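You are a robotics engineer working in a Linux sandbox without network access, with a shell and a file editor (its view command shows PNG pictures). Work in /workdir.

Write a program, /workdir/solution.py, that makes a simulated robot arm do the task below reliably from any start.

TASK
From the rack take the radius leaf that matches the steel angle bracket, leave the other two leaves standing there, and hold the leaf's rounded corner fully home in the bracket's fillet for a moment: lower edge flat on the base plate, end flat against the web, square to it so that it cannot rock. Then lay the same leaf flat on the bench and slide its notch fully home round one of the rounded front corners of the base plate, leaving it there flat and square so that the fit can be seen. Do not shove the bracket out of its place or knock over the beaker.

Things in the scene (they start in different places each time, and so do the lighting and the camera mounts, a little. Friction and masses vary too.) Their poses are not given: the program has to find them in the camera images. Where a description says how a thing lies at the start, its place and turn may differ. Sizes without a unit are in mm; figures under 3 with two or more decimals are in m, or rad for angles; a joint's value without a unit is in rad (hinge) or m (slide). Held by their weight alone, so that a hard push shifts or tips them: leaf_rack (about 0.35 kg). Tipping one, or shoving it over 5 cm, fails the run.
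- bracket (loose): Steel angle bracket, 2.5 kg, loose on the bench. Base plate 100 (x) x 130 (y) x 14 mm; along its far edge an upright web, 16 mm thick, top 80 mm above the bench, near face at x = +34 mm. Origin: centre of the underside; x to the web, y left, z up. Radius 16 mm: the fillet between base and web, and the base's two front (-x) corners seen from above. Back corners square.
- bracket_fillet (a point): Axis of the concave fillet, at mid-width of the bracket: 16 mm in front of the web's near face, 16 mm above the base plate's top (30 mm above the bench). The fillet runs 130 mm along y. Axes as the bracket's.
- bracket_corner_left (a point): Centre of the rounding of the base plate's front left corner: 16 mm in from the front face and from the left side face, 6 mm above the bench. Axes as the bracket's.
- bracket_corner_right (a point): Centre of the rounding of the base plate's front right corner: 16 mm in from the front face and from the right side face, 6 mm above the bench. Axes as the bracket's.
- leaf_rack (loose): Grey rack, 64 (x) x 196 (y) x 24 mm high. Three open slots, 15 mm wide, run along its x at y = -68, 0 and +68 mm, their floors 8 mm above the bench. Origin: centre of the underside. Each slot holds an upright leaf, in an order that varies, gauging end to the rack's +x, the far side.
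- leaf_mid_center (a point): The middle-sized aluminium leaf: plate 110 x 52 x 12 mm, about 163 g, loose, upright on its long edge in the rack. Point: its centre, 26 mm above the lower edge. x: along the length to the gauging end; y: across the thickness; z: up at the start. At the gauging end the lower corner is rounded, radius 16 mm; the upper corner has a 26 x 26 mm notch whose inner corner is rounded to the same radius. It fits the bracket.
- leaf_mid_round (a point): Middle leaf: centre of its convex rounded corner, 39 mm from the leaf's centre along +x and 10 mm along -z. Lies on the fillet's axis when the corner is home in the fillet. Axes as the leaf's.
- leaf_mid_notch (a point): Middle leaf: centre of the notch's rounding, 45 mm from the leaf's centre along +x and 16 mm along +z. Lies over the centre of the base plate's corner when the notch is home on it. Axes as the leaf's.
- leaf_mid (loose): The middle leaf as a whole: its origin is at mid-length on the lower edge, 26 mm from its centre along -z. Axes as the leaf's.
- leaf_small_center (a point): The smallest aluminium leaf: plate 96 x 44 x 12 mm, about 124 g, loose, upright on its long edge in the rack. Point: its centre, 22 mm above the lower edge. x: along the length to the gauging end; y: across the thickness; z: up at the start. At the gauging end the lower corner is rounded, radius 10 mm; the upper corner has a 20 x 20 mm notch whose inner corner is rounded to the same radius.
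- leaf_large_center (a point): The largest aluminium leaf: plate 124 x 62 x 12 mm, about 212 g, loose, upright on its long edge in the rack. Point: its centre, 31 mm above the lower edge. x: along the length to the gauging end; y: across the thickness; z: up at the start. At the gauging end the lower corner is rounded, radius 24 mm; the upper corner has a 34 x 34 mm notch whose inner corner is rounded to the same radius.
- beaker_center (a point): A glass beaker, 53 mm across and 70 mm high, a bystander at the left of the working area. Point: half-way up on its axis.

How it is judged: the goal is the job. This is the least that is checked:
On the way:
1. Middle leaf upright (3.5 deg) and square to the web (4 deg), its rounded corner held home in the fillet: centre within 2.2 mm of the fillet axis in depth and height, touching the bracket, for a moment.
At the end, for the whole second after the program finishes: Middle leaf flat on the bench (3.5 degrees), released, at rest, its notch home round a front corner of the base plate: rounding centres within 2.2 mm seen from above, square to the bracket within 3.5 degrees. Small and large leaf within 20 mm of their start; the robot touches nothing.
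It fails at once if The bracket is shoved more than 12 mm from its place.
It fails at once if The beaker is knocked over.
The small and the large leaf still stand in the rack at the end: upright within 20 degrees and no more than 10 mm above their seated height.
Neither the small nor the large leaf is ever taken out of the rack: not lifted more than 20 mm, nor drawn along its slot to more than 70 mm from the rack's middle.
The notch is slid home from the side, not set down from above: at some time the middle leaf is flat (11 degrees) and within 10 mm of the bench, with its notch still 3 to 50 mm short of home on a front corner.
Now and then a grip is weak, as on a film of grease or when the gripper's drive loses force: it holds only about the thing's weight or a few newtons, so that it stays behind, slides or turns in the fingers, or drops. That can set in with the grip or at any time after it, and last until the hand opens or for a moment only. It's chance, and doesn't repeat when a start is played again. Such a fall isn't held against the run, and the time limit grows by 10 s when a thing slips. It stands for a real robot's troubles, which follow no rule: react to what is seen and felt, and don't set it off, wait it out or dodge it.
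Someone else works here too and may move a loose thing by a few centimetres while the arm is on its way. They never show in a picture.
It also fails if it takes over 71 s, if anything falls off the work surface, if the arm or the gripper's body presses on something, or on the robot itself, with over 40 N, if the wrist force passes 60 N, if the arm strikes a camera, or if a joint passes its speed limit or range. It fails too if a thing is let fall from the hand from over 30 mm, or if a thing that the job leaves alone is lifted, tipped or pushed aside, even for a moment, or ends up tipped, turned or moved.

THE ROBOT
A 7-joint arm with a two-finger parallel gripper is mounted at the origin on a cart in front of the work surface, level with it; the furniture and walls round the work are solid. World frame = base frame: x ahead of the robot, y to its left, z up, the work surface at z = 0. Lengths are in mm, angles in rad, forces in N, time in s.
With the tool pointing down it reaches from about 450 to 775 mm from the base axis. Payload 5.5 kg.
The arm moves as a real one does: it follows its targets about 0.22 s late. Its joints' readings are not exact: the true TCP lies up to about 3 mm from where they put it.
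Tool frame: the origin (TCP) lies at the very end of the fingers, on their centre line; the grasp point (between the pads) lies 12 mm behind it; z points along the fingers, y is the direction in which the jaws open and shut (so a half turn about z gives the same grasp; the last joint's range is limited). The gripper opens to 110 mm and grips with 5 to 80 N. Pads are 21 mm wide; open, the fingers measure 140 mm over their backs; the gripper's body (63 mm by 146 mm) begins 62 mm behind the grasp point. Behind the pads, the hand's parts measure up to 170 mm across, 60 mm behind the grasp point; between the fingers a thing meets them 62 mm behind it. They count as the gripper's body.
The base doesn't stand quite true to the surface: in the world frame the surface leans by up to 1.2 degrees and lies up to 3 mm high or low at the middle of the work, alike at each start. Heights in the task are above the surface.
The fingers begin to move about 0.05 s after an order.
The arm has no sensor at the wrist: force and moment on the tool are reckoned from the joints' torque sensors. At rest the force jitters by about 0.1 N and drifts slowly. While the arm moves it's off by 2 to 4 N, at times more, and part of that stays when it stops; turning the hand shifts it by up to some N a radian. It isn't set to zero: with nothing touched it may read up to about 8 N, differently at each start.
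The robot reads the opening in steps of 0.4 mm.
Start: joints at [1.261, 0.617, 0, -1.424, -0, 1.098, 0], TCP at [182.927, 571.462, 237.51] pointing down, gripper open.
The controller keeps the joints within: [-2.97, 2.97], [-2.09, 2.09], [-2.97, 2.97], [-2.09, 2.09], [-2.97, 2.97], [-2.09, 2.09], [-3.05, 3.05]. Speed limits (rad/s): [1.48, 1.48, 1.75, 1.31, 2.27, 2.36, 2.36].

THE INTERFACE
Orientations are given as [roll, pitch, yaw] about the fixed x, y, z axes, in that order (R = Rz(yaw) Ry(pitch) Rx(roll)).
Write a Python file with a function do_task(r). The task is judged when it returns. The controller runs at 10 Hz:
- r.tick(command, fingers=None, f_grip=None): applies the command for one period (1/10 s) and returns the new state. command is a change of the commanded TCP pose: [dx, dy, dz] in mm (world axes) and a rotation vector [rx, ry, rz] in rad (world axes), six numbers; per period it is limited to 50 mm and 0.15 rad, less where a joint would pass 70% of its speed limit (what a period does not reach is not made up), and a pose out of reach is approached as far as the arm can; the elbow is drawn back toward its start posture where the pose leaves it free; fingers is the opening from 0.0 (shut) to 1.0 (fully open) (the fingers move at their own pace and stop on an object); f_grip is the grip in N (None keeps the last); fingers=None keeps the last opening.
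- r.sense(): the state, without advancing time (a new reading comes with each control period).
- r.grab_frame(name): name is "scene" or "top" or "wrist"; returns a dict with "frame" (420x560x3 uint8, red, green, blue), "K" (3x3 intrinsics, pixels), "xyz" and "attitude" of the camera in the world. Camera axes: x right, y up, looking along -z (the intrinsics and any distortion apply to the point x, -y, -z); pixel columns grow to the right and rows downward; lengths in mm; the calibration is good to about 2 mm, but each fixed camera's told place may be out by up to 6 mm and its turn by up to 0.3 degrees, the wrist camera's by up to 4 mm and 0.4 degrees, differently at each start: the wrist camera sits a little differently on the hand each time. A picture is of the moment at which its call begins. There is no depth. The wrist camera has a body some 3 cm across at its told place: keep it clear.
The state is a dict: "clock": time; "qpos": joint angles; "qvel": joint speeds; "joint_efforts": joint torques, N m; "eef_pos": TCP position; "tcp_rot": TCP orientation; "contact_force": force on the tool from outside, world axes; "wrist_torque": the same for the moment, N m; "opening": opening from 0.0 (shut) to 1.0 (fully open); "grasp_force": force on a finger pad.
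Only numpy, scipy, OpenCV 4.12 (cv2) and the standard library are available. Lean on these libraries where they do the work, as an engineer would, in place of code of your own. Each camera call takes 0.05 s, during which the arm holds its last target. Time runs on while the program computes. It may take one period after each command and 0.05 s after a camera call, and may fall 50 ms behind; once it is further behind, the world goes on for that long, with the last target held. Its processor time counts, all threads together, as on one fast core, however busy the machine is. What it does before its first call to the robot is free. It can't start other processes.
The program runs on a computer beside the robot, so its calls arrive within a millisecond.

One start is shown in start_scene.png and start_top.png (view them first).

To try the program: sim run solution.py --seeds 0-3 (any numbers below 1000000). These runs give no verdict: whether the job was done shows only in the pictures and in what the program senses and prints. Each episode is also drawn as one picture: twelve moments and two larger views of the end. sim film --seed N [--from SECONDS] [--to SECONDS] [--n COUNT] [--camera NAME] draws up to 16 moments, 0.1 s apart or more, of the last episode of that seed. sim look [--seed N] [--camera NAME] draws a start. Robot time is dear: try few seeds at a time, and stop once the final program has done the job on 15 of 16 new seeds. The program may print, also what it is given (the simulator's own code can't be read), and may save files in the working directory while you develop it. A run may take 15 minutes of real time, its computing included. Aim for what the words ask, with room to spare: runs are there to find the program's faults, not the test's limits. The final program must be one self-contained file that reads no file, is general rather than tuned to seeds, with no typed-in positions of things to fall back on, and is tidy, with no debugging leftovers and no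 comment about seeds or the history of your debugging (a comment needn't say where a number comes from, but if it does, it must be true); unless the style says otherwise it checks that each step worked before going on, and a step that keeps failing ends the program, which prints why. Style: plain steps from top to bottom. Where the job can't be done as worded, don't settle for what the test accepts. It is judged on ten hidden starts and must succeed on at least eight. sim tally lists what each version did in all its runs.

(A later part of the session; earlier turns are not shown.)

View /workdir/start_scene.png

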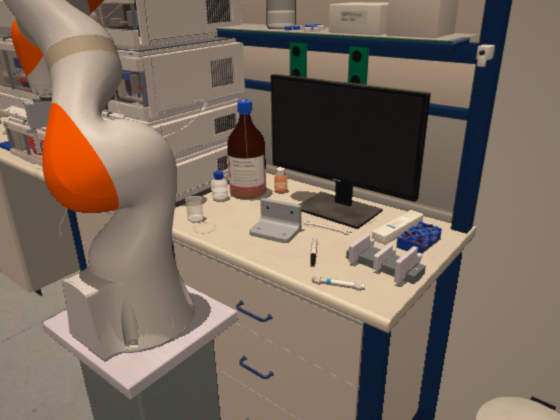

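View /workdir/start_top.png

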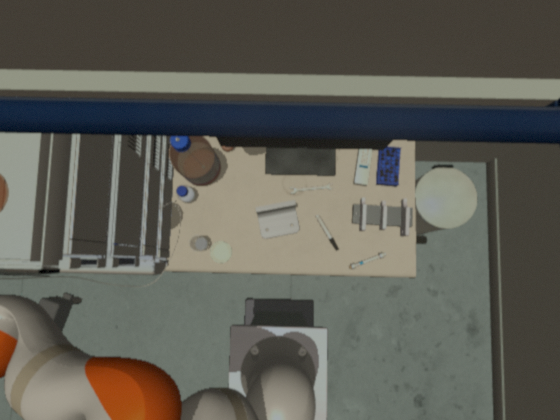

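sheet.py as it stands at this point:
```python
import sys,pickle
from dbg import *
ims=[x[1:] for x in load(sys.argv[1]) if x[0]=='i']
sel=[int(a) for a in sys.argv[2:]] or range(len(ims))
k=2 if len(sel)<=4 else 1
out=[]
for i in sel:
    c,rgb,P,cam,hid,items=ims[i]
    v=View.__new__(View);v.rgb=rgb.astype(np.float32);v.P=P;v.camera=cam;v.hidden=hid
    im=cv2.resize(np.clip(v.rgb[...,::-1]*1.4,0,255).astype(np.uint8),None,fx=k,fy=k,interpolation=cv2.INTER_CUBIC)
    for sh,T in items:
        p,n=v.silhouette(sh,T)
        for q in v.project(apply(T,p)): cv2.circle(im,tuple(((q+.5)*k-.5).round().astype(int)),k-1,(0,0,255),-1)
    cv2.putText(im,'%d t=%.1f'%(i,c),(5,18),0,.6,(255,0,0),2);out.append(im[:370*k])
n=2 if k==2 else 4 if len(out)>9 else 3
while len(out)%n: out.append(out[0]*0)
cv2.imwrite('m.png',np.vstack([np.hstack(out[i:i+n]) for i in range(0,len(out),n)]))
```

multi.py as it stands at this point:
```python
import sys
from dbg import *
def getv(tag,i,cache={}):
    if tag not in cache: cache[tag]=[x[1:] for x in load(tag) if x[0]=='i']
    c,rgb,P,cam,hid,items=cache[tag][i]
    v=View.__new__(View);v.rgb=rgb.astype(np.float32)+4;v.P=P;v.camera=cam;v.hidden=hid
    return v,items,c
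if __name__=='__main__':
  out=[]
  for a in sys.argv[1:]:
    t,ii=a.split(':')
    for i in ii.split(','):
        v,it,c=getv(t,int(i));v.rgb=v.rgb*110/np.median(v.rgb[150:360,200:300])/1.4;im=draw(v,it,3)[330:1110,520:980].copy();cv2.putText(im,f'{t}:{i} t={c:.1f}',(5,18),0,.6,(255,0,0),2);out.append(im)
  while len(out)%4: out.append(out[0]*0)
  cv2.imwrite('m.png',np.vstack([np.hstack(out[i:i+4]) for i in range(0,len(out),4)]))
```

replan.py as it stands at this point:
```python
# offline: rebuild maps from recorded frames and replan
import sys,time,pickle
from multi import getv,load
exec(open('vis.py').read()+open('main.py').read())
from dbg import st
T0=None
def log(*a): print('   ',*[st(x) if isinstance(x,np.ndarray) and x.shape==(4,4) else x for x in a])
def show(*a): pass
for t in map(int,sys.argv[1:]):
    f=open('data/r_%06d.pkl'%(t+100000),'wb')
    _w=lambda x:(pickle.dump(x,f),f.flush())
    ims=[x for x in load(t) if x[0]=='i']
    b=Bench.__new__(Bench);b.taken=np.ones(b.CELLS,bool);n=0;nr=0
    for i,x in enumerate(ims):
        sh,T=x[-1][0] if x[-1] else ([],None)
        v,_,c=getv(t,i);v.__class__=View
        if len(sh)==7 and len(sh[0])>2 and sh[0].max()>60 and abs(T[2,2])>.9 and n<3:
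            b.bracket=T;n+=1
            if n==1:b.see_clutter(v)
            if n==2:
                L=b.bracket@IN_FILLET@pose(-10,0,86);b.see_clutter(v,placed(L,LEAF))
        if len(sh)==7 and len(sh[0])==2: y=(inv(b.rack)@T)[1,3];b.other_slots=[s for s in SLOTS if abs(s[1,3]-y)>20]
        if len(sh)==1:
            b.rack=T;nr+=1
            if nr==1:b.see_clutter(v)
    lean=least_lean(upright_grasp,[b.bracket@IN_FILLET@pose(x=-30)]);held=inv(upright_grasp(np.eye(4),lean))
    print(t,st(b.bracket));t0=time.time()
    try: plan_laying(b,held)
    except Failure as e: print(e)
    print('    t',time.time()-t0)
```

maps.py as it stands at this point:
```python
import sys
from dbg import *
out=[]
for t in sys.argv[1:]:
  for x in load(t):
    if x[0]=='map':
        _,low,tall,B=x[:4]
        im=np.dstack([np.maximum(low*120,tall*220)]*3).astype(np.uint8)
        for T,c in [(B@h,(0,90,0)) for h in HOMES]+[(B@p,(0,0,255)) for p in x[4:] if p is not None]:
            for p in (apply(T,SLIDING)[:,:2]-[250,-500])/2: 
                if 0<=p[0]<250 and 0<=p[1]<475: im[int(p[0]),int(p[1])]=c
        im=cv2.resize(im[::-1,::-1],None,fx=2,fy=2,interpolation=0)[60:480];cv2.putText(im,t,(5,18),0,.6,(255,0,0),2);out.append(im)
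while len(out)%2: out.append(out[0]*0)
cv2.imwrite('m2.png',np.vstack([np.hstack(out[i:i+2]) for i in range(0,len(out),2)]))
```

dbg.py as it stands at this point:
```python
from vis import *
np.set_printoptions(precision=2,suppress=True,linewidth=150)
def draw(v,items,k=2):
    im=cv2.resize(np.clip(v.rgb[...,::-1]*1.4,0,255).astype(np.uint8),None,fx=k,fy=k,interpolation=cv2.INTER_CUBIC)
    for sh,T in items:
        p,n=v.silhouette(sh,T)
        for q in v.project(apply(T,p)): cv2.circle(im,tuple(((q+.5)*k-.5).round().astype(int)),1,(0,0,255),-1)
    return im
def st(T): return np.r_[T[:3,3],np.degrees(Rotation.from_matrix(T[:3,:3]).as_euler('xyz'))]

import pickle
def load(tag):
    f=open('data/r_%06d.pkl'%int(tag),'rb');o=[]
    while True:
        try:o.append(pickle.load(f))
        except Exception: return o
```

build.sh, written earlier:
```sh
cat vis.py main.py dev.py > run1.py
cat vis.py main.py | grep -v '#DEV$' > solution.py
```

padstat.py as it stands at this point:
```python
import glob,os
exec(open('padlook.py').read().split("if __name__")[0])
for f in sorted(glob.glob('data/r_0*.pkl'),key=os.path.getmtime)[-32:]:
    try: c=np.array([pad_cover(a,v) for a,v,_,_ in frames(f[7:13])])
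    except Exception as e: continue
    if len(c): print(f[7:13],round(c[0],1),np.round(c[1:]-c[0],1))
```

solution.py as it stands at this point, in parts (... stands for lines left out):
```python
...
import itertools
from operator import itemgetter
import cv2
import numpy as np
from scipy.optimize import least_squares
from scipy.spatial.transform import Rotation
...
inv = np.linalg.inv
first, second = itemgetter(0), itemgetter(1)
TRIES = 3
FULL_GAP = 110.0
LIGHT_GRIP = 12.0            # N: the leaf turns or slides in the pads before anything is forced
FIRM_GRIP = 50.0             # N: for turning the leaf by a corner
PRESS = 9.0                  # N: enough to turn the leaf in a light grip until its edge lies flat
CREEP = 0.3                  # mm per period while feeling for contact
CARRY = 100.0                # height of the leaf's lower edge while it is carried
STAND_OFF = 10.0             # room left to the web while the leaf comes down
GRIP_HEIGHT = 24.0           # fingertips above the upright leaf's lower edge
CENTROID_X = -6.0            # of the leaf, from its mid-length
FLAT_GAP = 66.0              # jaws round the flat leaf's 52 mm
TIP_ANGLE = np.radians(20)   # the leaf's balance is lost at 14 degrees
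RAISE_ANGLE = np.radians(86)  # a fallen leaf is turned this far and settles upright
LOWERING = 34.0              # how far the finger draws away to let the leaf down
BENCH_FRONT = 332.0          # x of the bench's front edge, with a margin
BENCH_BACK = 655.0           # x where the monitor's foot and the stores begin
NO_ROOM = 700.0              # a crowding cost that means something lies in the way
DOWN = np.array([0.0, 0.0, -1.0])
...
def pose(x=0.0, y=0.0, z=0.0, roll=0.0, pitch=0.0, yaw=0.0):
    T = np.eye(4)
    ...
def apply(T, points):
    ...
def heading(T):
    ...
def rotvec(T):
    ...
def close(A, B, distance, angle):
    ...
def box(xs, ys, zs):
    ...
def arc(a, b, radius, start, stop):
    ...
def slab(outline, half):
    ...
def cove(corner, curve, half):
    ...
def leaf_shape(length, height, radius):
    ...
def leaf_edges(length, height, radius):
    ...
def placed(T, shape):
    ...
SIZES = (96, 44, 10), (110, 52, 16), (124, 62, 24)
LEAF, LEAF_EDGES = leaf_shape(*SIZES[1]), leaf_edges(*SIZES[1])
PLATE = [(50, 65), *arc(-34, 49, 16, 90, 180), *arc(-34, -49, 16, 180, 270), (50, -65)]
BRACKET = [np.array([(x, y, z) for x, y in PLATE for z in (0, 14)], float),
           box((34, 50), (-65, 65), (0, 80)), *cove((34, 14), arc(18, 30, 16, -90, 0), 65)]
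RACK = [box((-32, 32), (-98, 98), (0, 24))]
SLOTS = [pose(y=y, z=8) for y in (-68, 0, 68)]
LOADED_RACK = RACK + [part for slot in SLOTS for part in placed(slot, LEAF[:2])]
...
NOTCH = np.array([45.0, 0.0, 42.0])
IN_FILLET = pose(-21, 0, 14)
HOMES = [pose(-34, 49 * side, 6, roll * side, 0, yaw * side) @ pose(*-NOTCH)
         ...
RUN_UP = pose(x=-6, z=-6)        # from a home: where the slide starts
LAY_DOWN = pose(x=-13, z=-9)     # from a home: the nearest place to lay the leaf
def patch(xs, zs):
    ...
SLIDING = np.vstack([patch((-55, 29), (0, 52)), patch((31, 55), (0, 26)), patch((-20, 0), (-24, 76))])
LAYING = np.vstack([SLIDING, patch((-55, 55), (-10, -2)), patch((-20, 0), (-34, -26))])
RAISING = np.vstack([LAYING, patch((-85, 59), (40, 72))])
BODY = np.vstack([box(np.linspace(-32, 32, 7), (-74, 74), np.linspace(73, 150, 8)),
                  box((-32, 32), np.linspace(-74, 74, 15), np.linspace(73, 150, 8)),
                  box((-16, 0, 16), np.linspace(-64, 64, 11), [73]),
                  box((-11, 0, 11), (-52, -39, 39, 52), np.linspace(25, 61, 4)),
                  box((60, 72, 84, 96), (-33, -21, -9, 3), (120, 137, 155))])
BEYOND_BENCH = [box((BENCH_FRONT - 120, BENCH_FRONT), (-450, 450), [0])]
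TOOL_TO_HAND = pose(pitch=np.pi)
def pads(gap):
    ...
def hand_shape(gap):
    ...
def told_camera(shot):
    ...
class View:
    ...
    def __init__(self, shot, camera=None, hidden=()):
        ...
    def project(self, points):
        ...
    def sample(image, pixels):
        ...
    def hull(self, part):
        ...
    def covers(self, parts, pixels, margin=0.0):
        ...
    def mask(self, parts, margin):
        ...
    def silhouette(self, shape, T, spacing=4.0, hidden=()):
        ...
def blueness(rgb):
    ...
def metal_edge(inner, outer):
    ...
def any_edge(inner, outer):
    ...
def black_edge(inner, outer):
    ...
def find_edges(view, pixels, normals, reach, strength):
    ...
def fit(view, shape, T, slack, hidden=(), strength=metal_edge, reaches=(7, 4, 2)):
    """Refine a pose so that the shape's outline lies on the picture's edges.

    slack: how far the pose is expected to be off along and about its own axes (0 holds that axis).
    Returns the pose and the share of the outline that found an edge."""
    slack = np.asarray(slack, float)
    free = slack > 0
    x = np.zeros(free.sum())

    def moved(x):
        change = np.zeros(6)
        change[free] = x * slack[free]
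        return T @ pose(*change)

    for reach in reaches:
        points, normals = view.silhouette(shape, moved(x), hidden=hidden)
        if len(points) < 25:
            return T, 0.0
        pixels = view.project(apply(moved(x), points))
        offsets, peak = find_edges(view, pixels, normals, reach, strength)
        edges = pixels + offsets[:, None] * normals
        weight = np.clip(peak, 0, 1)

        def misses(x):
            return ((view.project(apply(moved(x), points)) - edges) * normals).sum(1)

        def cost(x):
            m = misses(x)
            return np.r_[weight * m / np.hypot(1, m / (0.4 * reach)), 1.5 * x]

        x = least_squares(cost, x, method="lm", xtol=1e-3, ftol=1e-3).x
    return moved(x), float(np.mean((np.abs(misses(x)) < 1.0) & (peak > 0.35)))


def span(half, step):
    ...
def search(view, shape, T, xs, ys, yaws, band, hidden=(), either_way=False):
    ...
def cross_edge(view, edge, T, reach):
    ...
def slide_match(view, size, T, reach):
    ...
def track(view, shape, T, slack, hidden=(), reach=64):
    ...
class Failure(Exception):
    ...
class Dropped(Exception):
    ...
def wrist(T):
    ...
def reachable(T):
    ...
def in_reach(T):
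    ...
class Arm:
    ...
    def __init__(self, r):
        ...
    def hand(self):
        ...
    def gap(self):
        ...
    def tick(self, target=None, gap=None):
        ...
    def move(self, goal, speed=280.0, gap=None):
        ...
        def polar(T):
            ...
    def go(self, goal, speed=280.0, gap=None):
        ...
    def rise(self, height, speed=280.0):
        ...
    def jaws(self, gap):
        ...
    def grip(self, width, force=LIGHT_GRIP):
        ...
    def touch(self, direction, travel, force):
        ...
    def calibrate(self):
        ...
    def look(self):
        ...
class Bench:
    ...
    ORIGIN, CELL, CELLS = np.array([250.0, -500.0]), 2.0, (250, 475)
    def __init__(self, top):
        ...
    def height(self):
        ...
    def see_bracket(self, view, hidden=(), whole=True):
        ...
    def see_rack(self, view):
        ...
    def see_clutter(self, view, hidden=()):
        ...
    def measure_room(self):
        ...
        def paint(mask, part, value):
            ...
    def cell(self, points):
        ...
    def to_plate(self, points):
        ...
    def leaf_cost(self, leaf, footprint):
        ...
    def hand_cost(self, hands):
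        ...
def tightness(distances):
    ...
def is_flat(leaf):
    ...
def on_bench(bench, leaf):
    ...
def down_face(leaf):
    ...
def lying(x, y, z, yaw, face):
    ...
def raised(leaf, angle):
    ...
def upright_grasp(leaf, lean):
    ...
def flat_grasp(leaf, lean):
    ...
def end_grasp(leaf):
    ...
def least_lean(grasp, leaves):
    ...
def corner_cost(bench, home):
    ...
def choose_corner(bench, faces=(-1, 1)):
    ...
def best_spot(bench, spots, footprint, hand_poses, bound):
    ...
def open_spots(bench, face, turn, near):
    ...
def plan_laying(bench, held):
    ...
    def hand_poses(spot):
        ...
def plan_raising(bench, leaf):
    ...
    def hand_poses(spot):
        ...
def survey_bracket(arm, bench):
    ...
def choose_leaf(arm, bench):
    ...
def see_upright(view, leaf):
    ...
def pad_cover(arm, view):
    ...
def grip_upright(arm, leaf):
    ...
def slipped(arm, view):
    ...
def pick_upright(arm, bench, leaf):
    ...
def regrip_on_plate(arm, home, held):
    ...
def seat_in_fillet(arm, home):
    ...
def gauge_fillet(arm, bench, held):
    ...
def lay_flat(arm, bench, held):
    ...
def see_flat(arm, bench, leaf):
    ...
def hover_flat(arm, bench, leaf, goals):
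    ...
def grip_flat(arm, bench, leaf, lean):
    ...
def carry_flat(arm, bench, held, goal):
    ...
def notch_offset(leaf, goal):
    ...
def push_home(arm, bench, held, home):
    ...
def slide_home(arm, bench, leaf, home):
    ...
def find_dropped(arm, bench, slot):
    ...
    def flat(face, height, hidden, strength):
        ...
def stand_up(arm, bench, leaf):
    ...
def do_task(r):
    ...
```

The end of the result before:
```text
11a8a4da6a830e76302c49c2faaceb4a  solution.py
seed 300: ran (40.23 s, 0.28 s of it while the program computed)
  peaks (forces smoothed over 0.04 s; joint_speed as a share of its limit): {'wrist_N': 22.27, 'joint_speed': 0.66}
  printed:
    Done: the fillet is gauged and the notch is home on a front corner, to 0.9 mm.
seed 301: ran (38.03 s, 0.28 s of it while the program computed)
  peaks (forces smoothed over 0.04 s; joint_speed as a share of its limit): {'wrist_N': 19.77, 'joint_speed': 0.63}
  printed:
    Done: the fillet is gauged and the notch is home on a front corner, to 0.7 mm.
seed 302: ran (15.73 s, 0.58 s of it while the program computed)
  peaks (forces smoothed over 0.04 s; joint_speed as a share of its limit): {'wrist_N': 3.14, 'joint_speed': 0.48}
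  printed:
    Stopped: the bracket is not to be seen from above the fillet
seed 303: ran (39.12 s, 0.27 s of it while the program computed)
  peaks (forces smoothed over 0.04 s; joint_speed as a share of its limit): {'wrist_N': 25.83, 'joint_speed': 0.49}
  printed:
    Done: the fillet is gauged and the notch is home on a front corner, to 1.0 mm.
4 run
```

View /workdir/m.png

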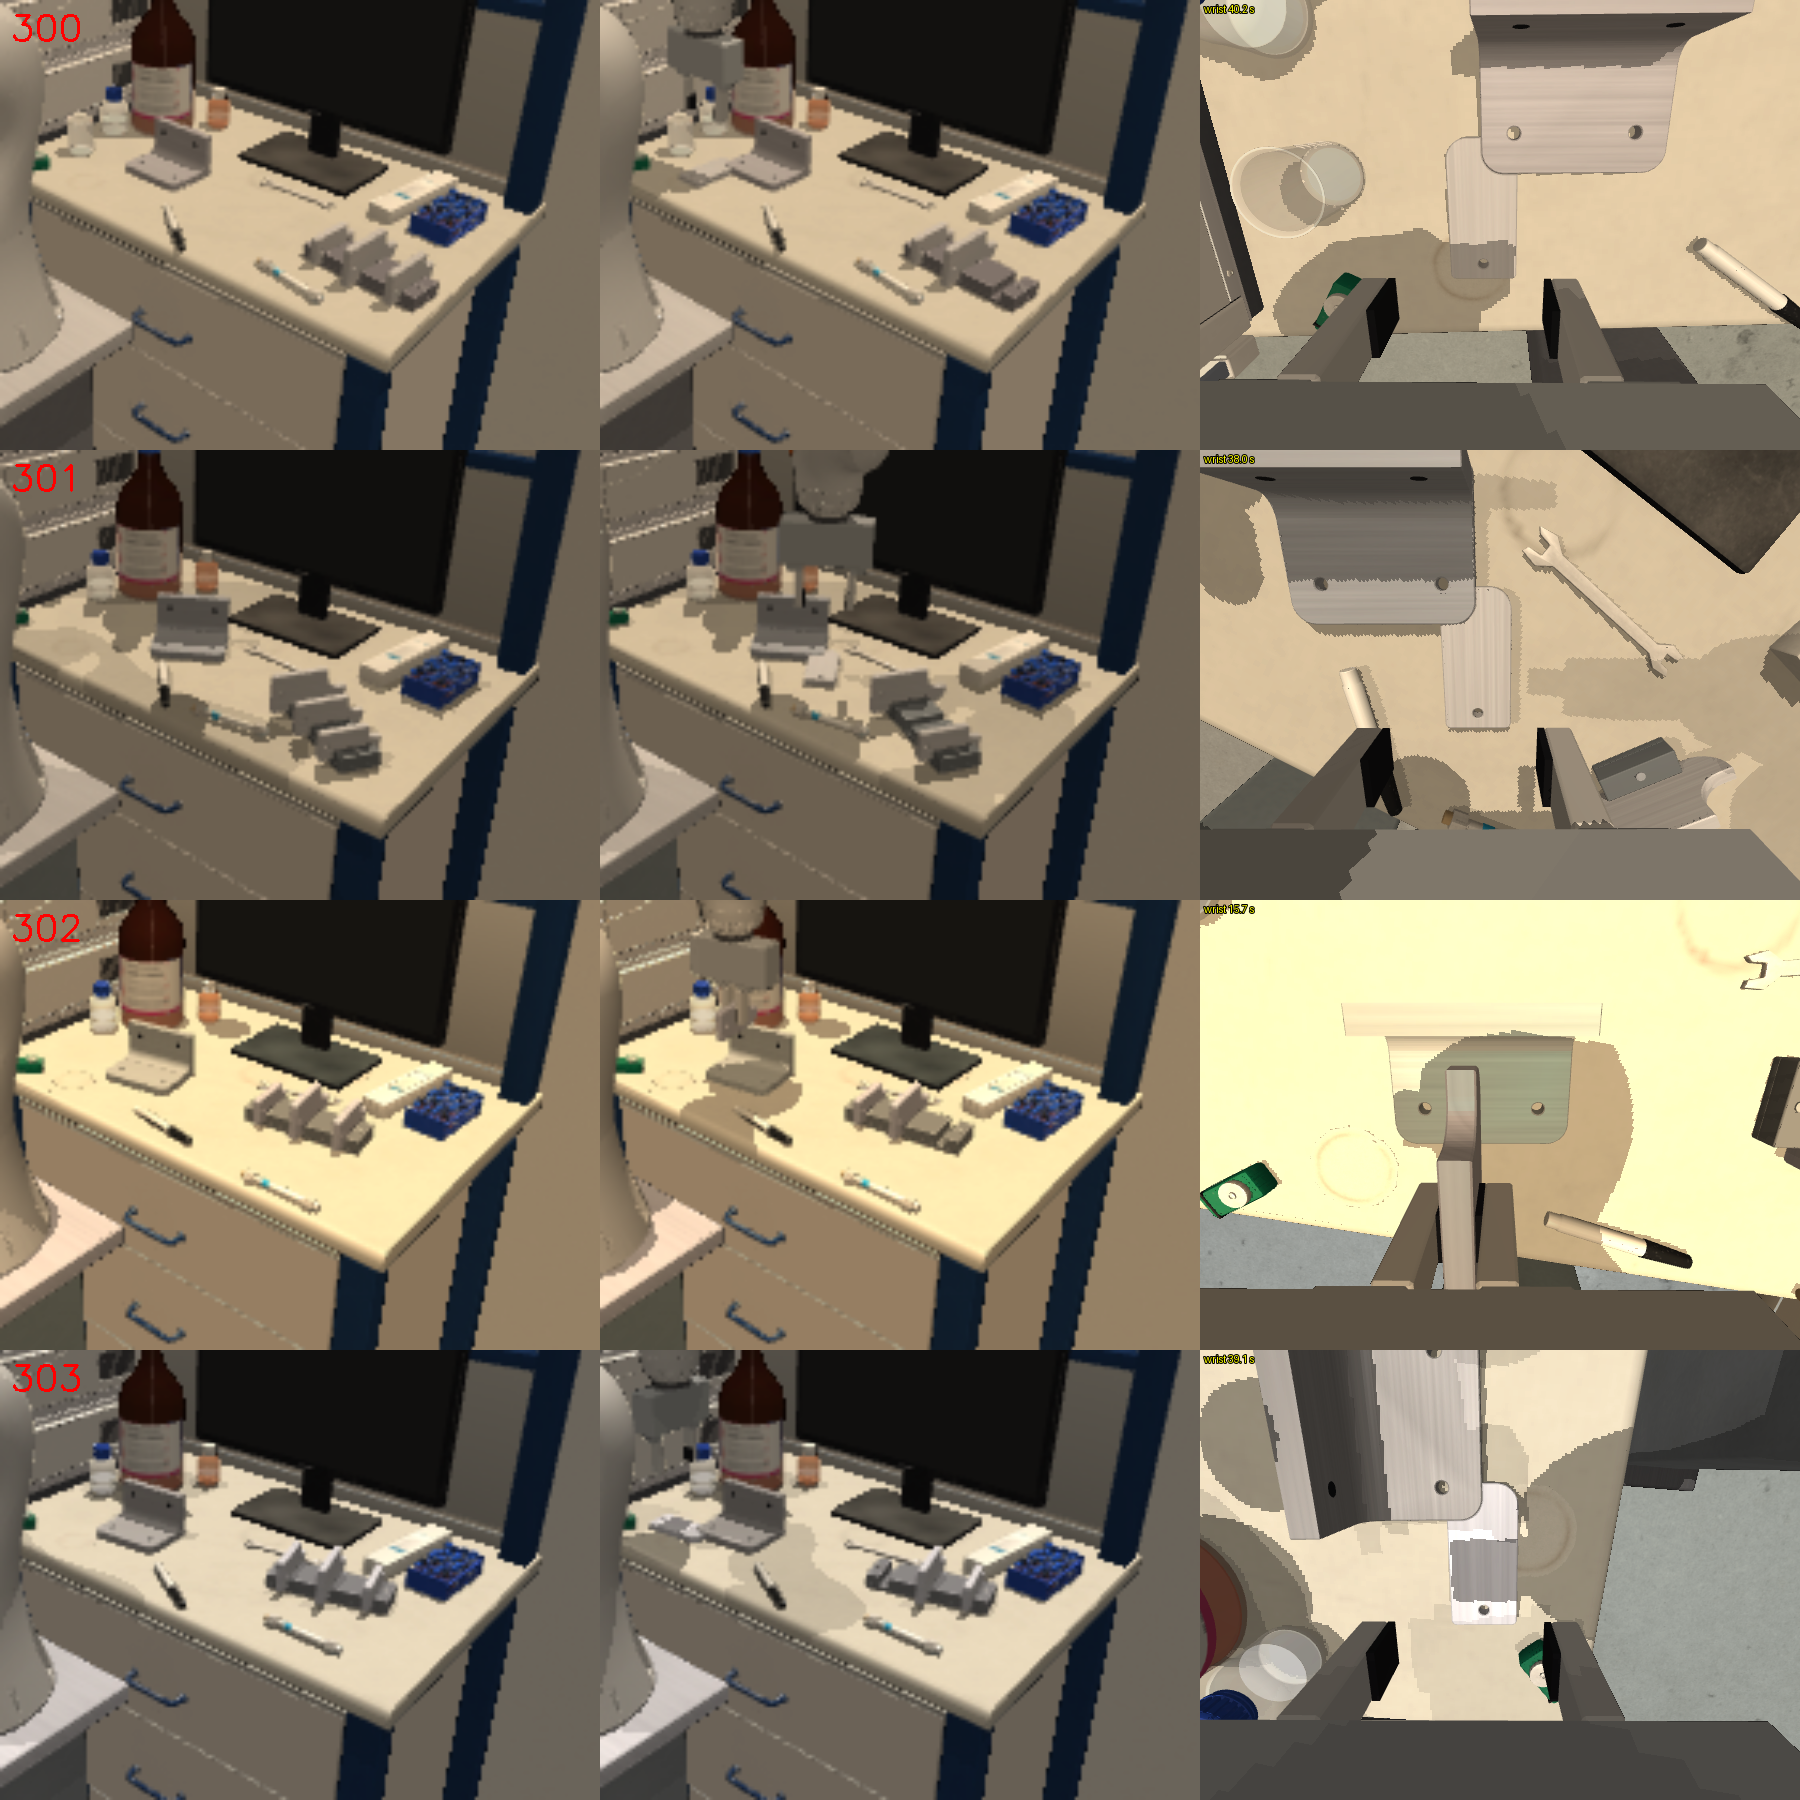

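```bash
cd /workdir && sim run run1.py --seeds 302 > o3.txt; cut -c1-150 o3.txt; python3 sheet.py $(grep -o 'tag [0-9]*' o3.txt | cut -c5-)
```

View /workdir/m.png

```text
seed 302: ran (16.01 s, 0.86 s of it while the program computed)
  peaks (forces smoothed over 0.04 s; joint_speed as a share of its limit): {'wrist_N': 3.16, 'joint_speed': 0.48}
  printed:
    tag 038155
    0.1 cal [-3.09  0.05  1.01 -0.02 -0.    0.  ] 0.94
    0.3 top [493.   108.     0.     0.     0.    13.75] 0.77 [ 539.   -207.      0.      0.      0.      6.88] 0.45
    4.4 track 7 [482.08 109.49  -0.24   0.     0.    10.39] 0.63
    6.5 rack [ 518.65 -203.58   -0.58    0.      0.      7.51] 0.72
    6.5 sizes [0.43 0.86 0.37 0.3  0.36 0.85 0.95 0.35 0.32] [2.66 1.68 1.63]
    7.8 rack [ 517.43 -204.03   -1.84    0.      0.      7.7 ] 0.8
    7.8 upright [ 530.29 -270.83    7.42    0.      0.      6.92] 0.87
    9.2 grip 11.91
    9.9 cover -0.04 12.0
    11.2 cover -0.15 12.0
    13.8 track 7 [483.12 108.58  -0.87   0.     0.    10.01] 0.43
    14.2 track 7 [483.13 108.45  -0.67   0.     0.     9.93] 0.4
    14.7 track 7 [483.21 108.48  -0.79   0.     0.     9.93] 0.45
    Stopped: the bracket is not to be seen from above the fillet
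seed 302 drawn, picture: /workdir/pics/film_65_302.png
1 run
```

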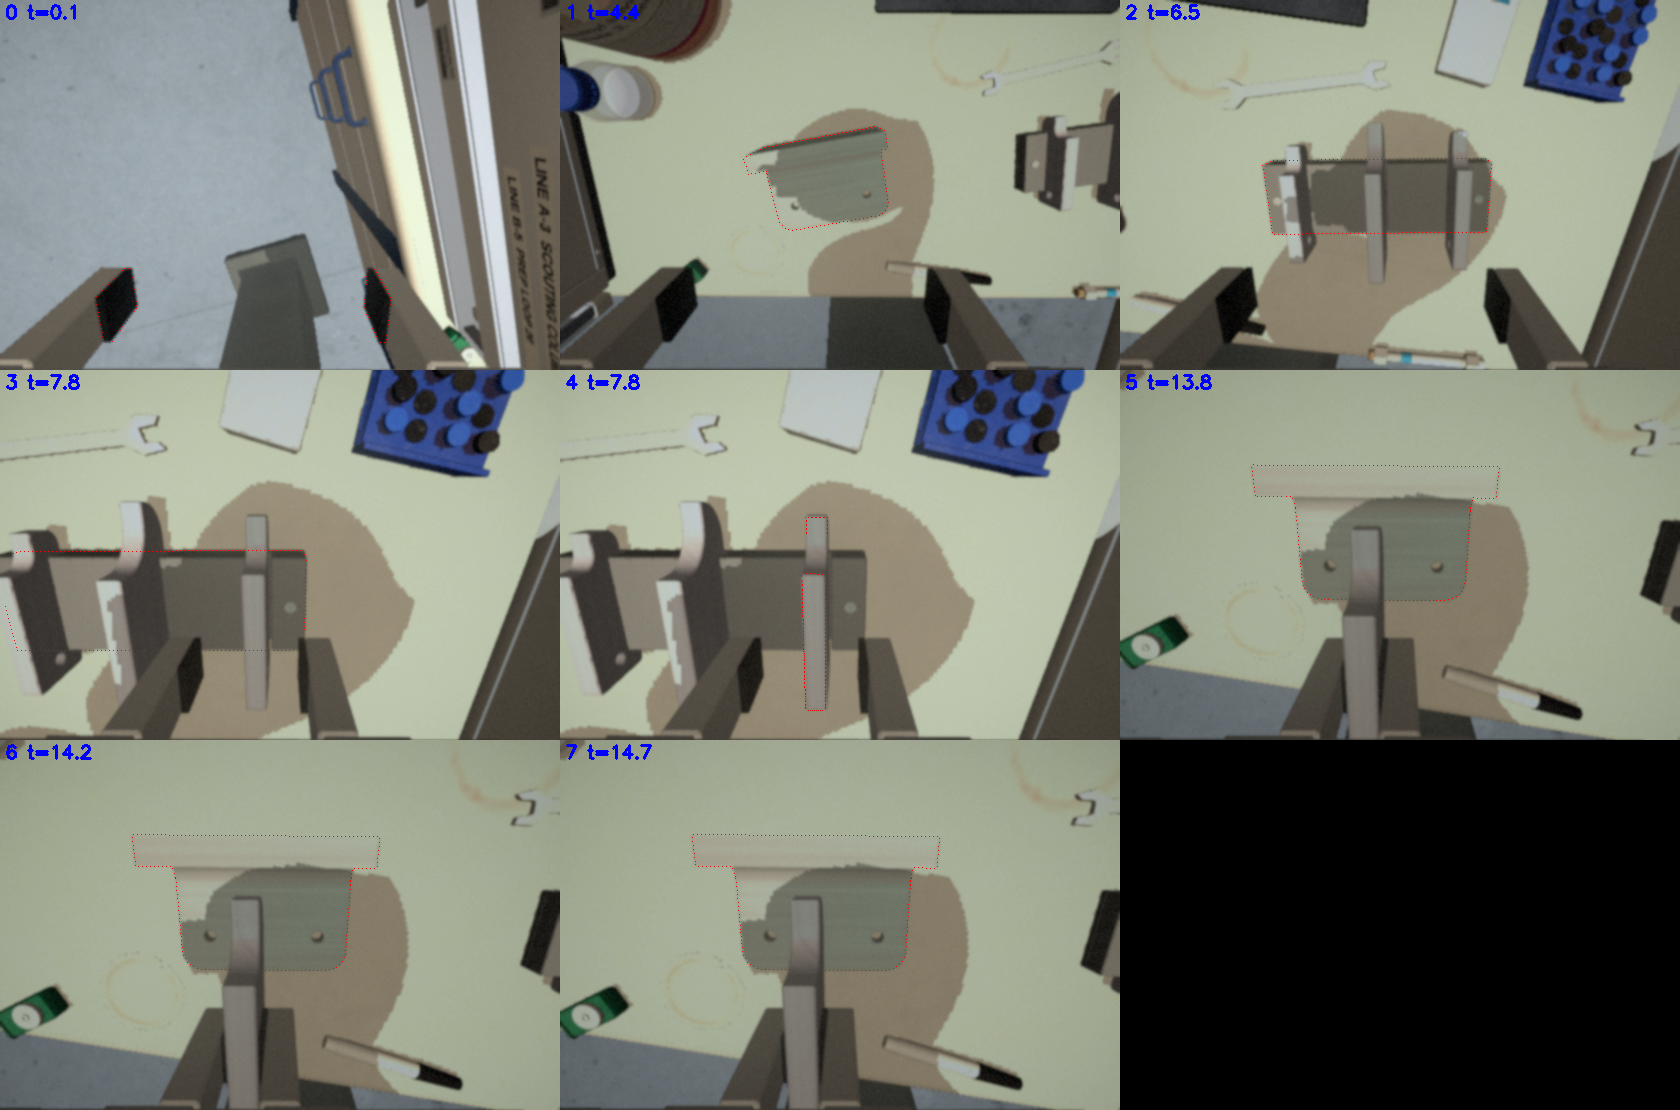

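```bash
cd /workdir && cat > gate.py <<'E'
import glob,os,sys
from multi import getv,load
src=open('solution.py').read().replace('return moved(x), float(np.mean((np.abs(misses(x)) < 1.0) & (peak > 0.35)))','return moved(x), np.array([np.mean((np.abs(misses(x)) < 1.0) & (peak > t)) for t in (.35,.25,.2,.15,.1)])').replace("return T, 0.0","return T, np.zeros(5)")
exec(src)
np.set_printoptions(precision=2,suppress=True,linewidth=150)
rng=np.random.default_rng(0)
good=[];bad=[]
for f in sorted(glob.glob('data/r_0*.pkl'),key=os.path.getmtime)[-26:]:
    t=int(f[7:13]);ims=[x for x in load(t) if x[0]=='i'];n=0
    for i,x in enumerate(ims):
        if not x[-1]: continue
        sh,T=x[-1][0]
        if len(sh)==7 and len(sh[0])>2 and abs(T[2,2])>.9 and n<3:
            n+=1;v,_,c=getv(t,i);v.__class__=View
            hand=None
            hid=placed(T@IN_FILLET@pose(*[(-10,0,86),(-5,0,4)][n-2]),LEAF) if n>1 and not(t==38155 and n==3) else []
            F,q=fit(v,BRACKET,T,[4,4,2,0,0,.04],hid);good.append(q)
            if q[0]<.75: print(t,n,q)
            for k in range(4):
                a=rng.uniform(0,6.3);d=rng.uniform(15,50)
                F,q=fit(v,BRACKET,T@pose(d*np.cos(a),d*np.sin(a),yaw=rng.normal(0,.05)),[4,4,2,0,0,.04],hid)
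                if not close(F,T,5,.05): bad.append(q)
print('true',np.percentile(good,[0,5,50],axis=0));print('wrong',len(bad),np.percentile(bad,[50,90,97,100],axis=0))
E
python3 gate.py; python3 replan.py 38155; python3 maps.py 138155
```

View /workdir/m2.png

```text
48433 1 [0.75 0.75 0.76 0.76 0.76]
58184 1 [0.74 0.75 0.75 0.75 0.75]
36130 3 [0.71 0.71 0.71 0.71 0.71]
38155 1 [0.68 0.76 0.78 0.8  0.8 ]
38155 2 [0.47 0.6  0.76 0.82 0.84]
38155 3 [0.43 0.59 0.72 0.78 0.79]
true [[0.43 0.59 0.71 0.71 0.71]
 [0.74 0.75 0.76 0.78 0.79]
 [0.97 0.97 0.97 0.97 0.97]]
wrong 311 [[0.05 0.08 0.11 0.14 0.22]
 [0.39 0.44 0.45 0.46 0.5 ]
 [0.46 0.53 0.53 0.54 0.57]
 [0.58 0.61 0.61 0.61 0.63]]
38155 [483.13 108.45  -0.67   0.     0.     9.93]
    homes [172.77   0.     4.22   0.  ]
    plan 0.0 [-76. -94.   6.  90.   0.  90.] [ 0.  0.  0.  0.  0. -0.]
    t 0.021036148071289062
```

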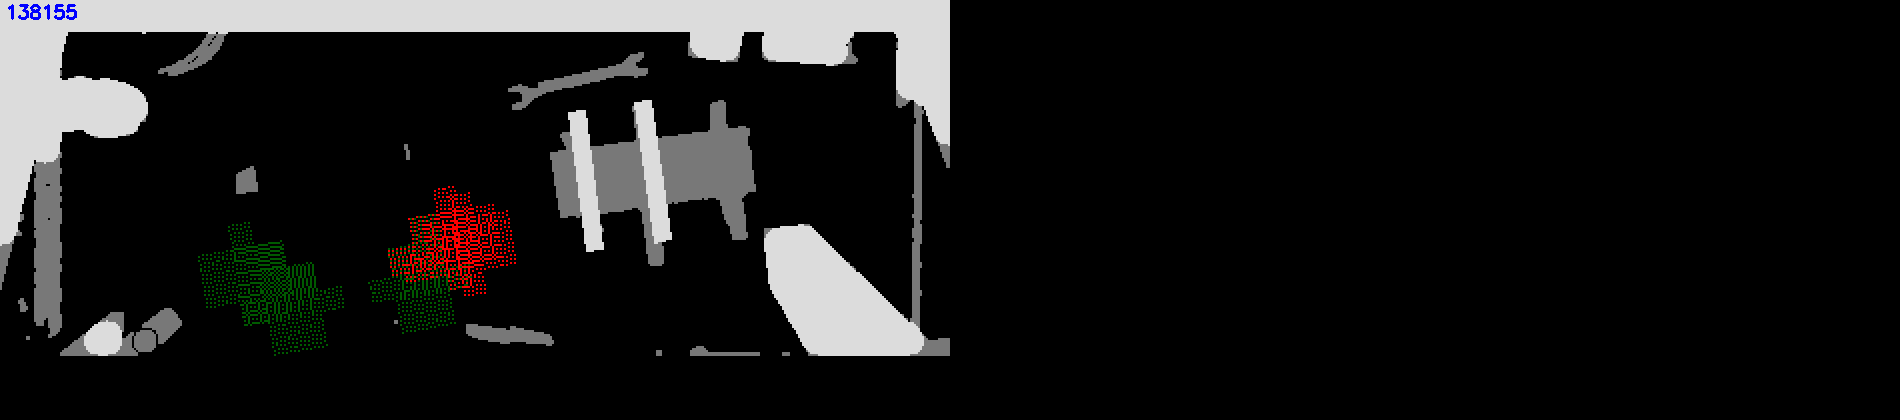

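```bash
cd /workdir && sed -i 's/(peak > 0.35)/(peak > 0.18)/' vis.py && sh build.sh && cat solution.py > run3.py && cat >> run3.py <<'E'

def do_task(r):
    import pickle,os
    shot=r.grab_frame("top");top=View(shot)
    b,sb=search(top, BRACKET[:2], pose(500, 80), span(160, 7),span(250, 7), span(0.85, 0.12), 1.5)
    k,sk=search(top, LOADED_RACK, pose(490, -200), span(160, 7),span(210, 7), span(0.75, 0.12), 1.5)
    tag=os.urandom(3).hex();pickle.dump(shot,open('data/top_%s.pkl'%tag,'wb'))
    print('TOP',tag,'%.2f %.2f'%(sb,sk),b[:2,3],round(heading(b),2),k[:2,3],round(heading(k),2))
E
sim run run3.py --seeds 400-431 > o4.txt; grep -E "^seed.*ran|TOP" o4.txt | paste - - | awk '{$3=$4=$5=$6=$7=$8=$9=$10=$11=$12=$13="";print}'
```

```text
seed 400:            TOP ec6064 1.00 0.65 [458. -11.] 0.0 [ 504. -228.] 0.12
seed 401:            TOP d1721d 0.91 0.66 [528. 157.] 0.72 [ 462. -228.] 0.24
seed 402:            TOP dd90b6 0.86 0.70 [521. 59.] 0.0 [ 497. -312.] 0.0
seed 403:            TOP b976d0 0.55 0.51 [542. 38.] 0.12 [ 518. -291.] 0.24
seed 404:            TOP 8b60cb 0.89 0.82 [549. -32.] -0.24 [ 420. -158.] 0.12
seed 405:            TOP b5b470 0.70 0.63 [535. -32.] 0.48 [ 483. -270.] 0.0
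seed 406:            TOP 1ae4ac 0.80 0.71 [570. 136.] 0.24 [ 532. -298.] 0.12
seed 407:            TOP 74f2ff 0.79 0.70 [514. 73.] 0.36 [ 469. -193.] 0.36
seed 408:            TOP 17ddca 1.00 0.59 [514. 59.] -0.36 [ 455. -298.] 0.12
seed 409:            TOP a6f92d 0.88 0.70 [493. 136.] 0.36 [ 455. -193.] 0.48
seed 410:            TOP cb8e40 0.79 0.87 [500. 129.] -0.12 [ 420. -109.] 0.24
seed 411:            TOP 0fe7be 0.61 0.76 [556. 52.] 0.0 [ 483. -214.] 0.36
seed 412:            TOP b7fc6c 0.98 0.67 [542. 73.] -0.12 [ 532. -263.] -0.24
seed 413:            TOP a2b19c 0.92 0.79 [472. 185.] 0.0 [ 420. -228.] -0.12
seed 414:            TOP 4763ab 0.89 0.50 [472. 87.] 0.0 [ 511. -158.] 0.24
seed 415:            TOP a34a3c 0.77 0.53 [528. 52.] 0.12 [ 462. -333.] -0.12
seed 416:            TOP 38cef0 0.57 0.85 [500. 80.] 0.0 [ 476. -123.] 0.36
seed 417:            TOP 4d81e7 0.96 0.59 [500. 178.] 0.36 [ 420. -284.] 0.12
seed 418:            TOP b45760 0.93 0.72 [584. 87.] -0.24 [ 476. -207.] 0.24
seed 419:            TOP 5fdd02 0.83 0.80 [451. 192.] 0.36 [ 518. -172.] 0.24
seed 420:            TOP 466f1e 0.88 0.78 [500. 45.] -0.36 [ 469. -298.] -0.24
seed 421:            TOP d8d9b3 0.51 0.66 [458. 108.] 0.72 [ 469. -333.] 0.24
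seed 422:            TOP 17e46c 0.81 0.63 [549. 80.] -0.24 [ 469. -151.] 0.48
seed 423:            TOP 99efd9 0.33 0.43 [528. 297.] -0.36 [ 420. -291.] 0.24
seed 424:            TOP 850e05 0.85 0.65 [514. -18.] 0.12 [ 420. -284.] -0.12
seed 425:            TOP b676c6 0.77 0.65 [500. 38.] -0.12 [ 525. -312.] 0.24
seed 426:            TOP ef79a9 0.99 0.66 [507. 45.] 0.0 [ 532. -298.] 0.24
seed 427:            TOP c96267 0.81 0.75 [528. 52.] 0.0 [ 511. -221.] 0.12
seed 428:            TOP 54b3fd 0.79 0.84 [479. 101.] 0.24 [ 476. -305.] -0.36
seed 429:            TOP bef266 0.94 0.75 [479. 73.] 0.36 [ 490. -319.] -0.24
seed 430:            TOP 6babc0 0.79 0.68 [507. 115.] 0.24 [ 455. -158.] 0.48
seed 431:            TOP 934e60 0.70 0.64 [521. 136.] 0.36 [ 483. -305.] -0.12
```

```bash
cd /workdir && cat > tops.py <<'E'
import sys,pickle
from dbg import *
o=[]
for t in sys.argv[1:]:
    shot=pickle.load(open('data/top_%s.pkl'%t,'rb'));v=View(shot)
    b,sb=search(v, BRACKET[:2], pose(500, 80), span(160, 7),span(250, 7), span(0.85, 0.12), 1.5)
    c=v.project(np.array([500.,0,0])).astype(int);sl=np.s_[c[1]-60:c[1]+55,c[0]-110:c[0]+110]
    a=cv2.resize(shot['frame'][...,::-1][sl],None,fx=3,fy=3,interpolation=2).copy()
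    p,_=v.silhouette(BRACKET[:2],b,2)
    for q in (v.project(apply(b,p))-[c[0]-110,c[1]-60]+.5)*3: cv2.circle(a,tuple(q.astype(int)),1,(0,0,255),-1)
    bl=blueness(v.rgb)[sl];rd=np.log(v.rgb[...,0]/v.rgb[...,1])[sl]
    g=lambda x:cv2.resize(np.dstack([np.clip(128+(x-np.median(x))*700,0,255).astype(np.uint8)]*3),None,fx=3,fy=3)
    o.append(np.hstack([a,g(bl),g(rd)]))
cv2.imwrite('m.png',np.vstack(o))
E
python3 tops.py 99efd9 d8d9b3 b976d0 38cef0 0fe7be
```

View /workdir/m.png

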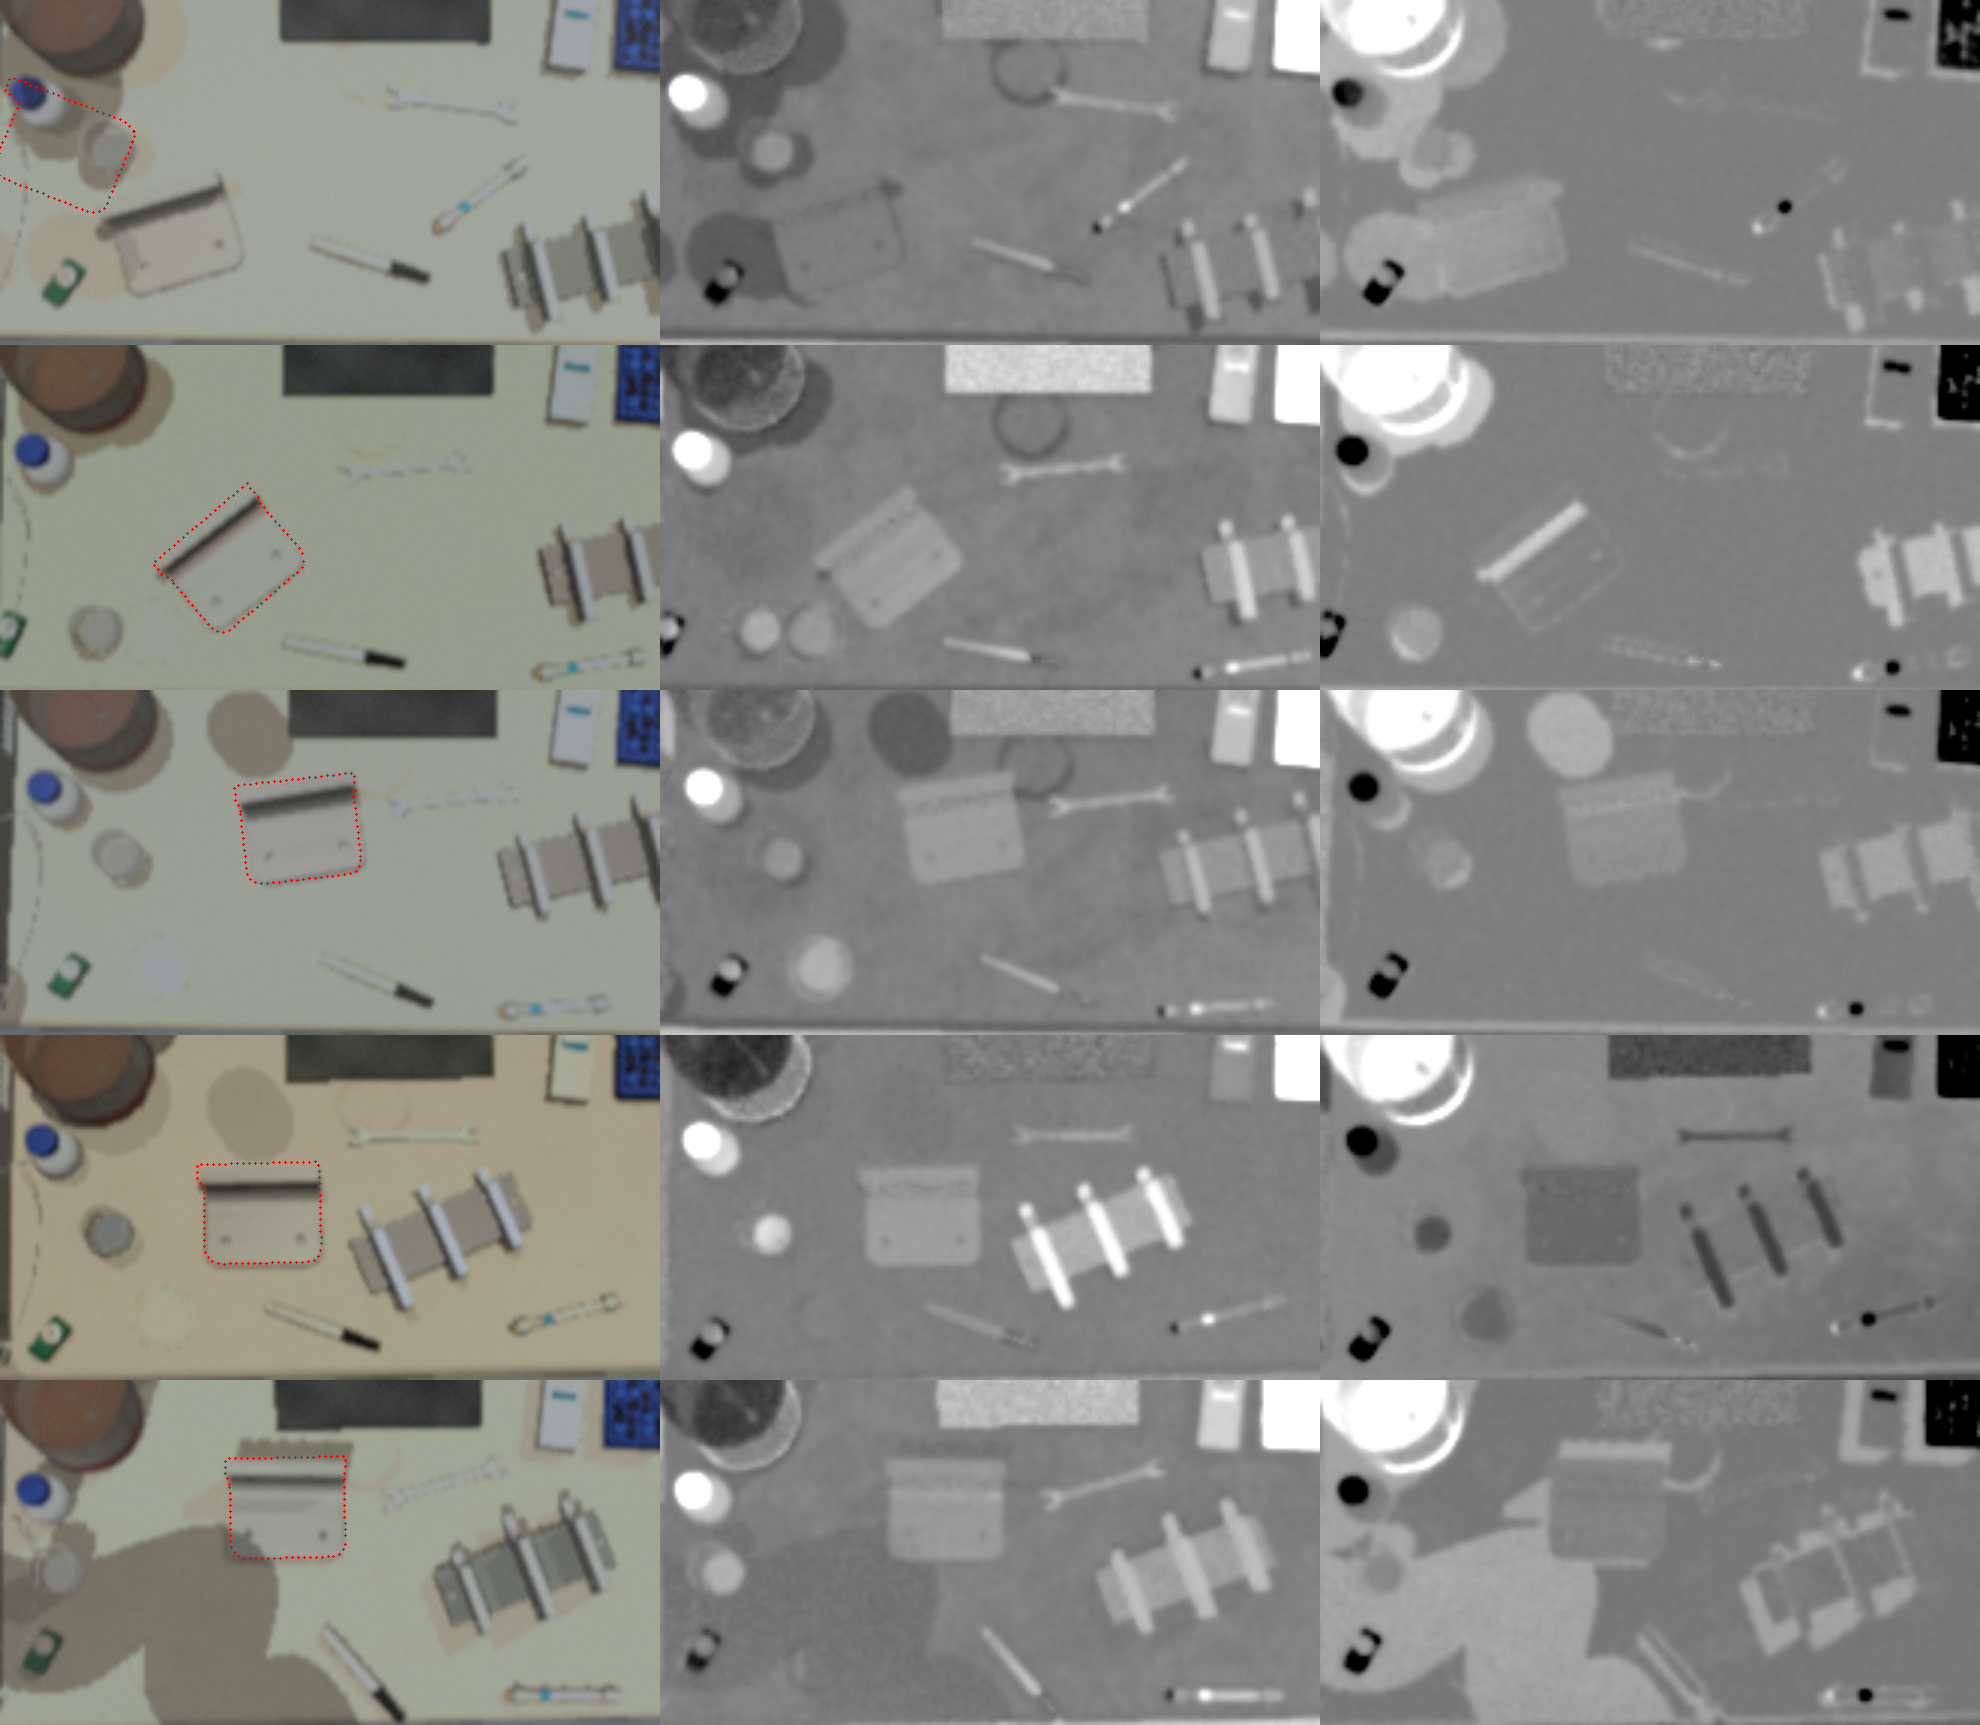

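```bash
cd /workdir && cat > topx.py <<'E'
import glob,pickle,os,time
from dbg import load
exec(open('solution.py').read())
np.set_printoptions(precision=2,suppress=True,linewidth=170)
shots=[(f[9:15],pickle.load(open(f,'rb'))) for f in glob.glob('data/top_*.pkl')]
seen=set()
for f in sorted(glob.glob('data/r_0*.pkl'),key=os.path.getmtime)[-40:]:
    for x in load(f[7:13]):
        if x[0]=='f' and x[1]=='top':
            k=tuple(np.round(x[2]['xyz'],2))
            if k not in seen: seen.add(k);shots.append((f[7:13],x[2]))
            break
def maps(v,shape,T,xs,ys,yaws,band,cues):
    L=np.log(v.rgb);F=cv2.GaussianBlur(np.dstack([(L[...,2]-L[...,1])/.05,(L[...,0]-L[...,1])/.05,L[...,1]/.2]),(0,0),band/2)
    shifts=box(xs,ys,[0]);steps=(shifts@v.P[:,:3].T).astype(np.float32);out=[]
    for yaw in yaws:
        t=pose(*T[:3,3],yaw=yaw);p,n=v.silhouette(shape,t,2*band)
        h=(apply(t,p)@v.P[:,:3].T+v.P[:,3]).astype(np.float32);px=(h[:,:2]+steps[:,None,:2])/(h[:,2:]+steps[:,None,2:]);n=(band*n).astype(np.float32)
        d=v.sample(F,px-n)-v.sample(F,px+n)
        out.append([c(d) for c in cues])
    return np.max(out,0),shifts[:,:2]+T[:2,3]
cl=lambda d:np.clip(d,-1,1)
cues=[lambda d:cl(d[...,0]).mean(1),
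      lambda d:np.linalg.norm(cl(d).mean(1),axis=1),
      lambda d:cl(d[...,0]).mean(1)+abs(cl(d[...,1]).mean(1)),
      lambda d:cl(d[...,0]).mean(1)+abs(cl(d[...,1]).mean(1))+np.maximum(0,-cl(d[...,2]).mean(1)),
      lambda d:np.minimum(1,np.linalg.norm(d,axis=2)).mean(1)]
R=[]
for tag,s in shots:
    v=View(s);S,xy=maps(v,BRACKET[:2],pose(500,80),span(160,7),span(250,7),span(.85,.12),1.5,cues)
    D,_=maps(v,[box([34],(-65,65),(20,80))],pose(500,80),span(160,7),span(250,7),span(.85,.12),1.5,[lambda d:-cl(d[...,2]).mean(1)])
    S=np.vstack([S,D,S[0]+D[0],S[2]+D[0]])
    true=xy[S[0].argmax()] if tag!='99efd9' else xy[S[-1].argmax()]
    near=np.linalg.norm(xy-true,axis=1)<20
    R.append([S[:,near].max(1),S[:,~near].max(1)])
    if S[0].max()<.62: print(tag,true,R[-1][0],R[-1][0]-R[-1][1])
R=np.array(R);print(len(R),'min true',R[:,0].min(0),'\nmin margin',(R[:,0]-R[:,1]).min(0),'\nmax wrong',R[:,1].max(0))
E
python3 topx.py
```

```text
0fe7be [556.  52.] [0.61 0.73 0.97 0.97 0.86 0.95 1.45 1.7 ] [ 0.26 -0.19  0.3   0.03 -0.03  0.13  0.39  0.43]
d8d9b3 [458. 108.] [0.51 0.58 0.68 0.89 0.61 0.98 1.49 1.66] [ 0.21 -0.49  0.06 -0.27 -0.37  0.19  0.49  0.63]
99efd9 [430. 171.] [0.24 0.49 0.41 0.75 0.64 0.92 1.05 1.28] [-0.09 -0.21 -0.24 -0.15 -0.18  0.13  0.22  0.15]
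38cef0 [500.  80.] [0.57 0.76 1.04 1.3  0.83 0.99 1.52 1.94] [ 0.13  0.04  0.31  0.37 -0.02  0.16  0.48  0.69]
b976d0 [542.  38.] [0.55 0.7  0.84 1.19 0.71 0.94 1.44 1.78] [ 0.19 -0.1   0.23  0.28 -0.1   0.07  0.4   0.59]
048264 [514.   3.] [0.46 0.78 1.07 1.08 0.84 0.86 1.31 1.93] [0.15 0.17 0.42 0.36 0.07 0.08 0.32 0.66]
029538 [549.  17.] [0.58 0.65 0.64 0.91 0.68 1.   1.58 1.64] [ 0.24 -0.13 -0.02  0.03 -0.2   0.1   0.45  0.48]
058184 [479.  80.] [0.56 0.75 1.02 1.22 0.79 0.89 1.45 1.91] [ 0.22  0.12  0.35  0.26 -0.02  0.08  0.42  0.67]
57 min true [0.24 0.49 0.41 0.75 0.61 0.45 1.05 1.28] 
min margin [-0.09 -0.49 -0.24 -0.27 -0.37 -0.16  0.22  0.15] 
max wrong [0.6  1.06 0.85 1.19 0.97 0.96 1.35 1.56]
```

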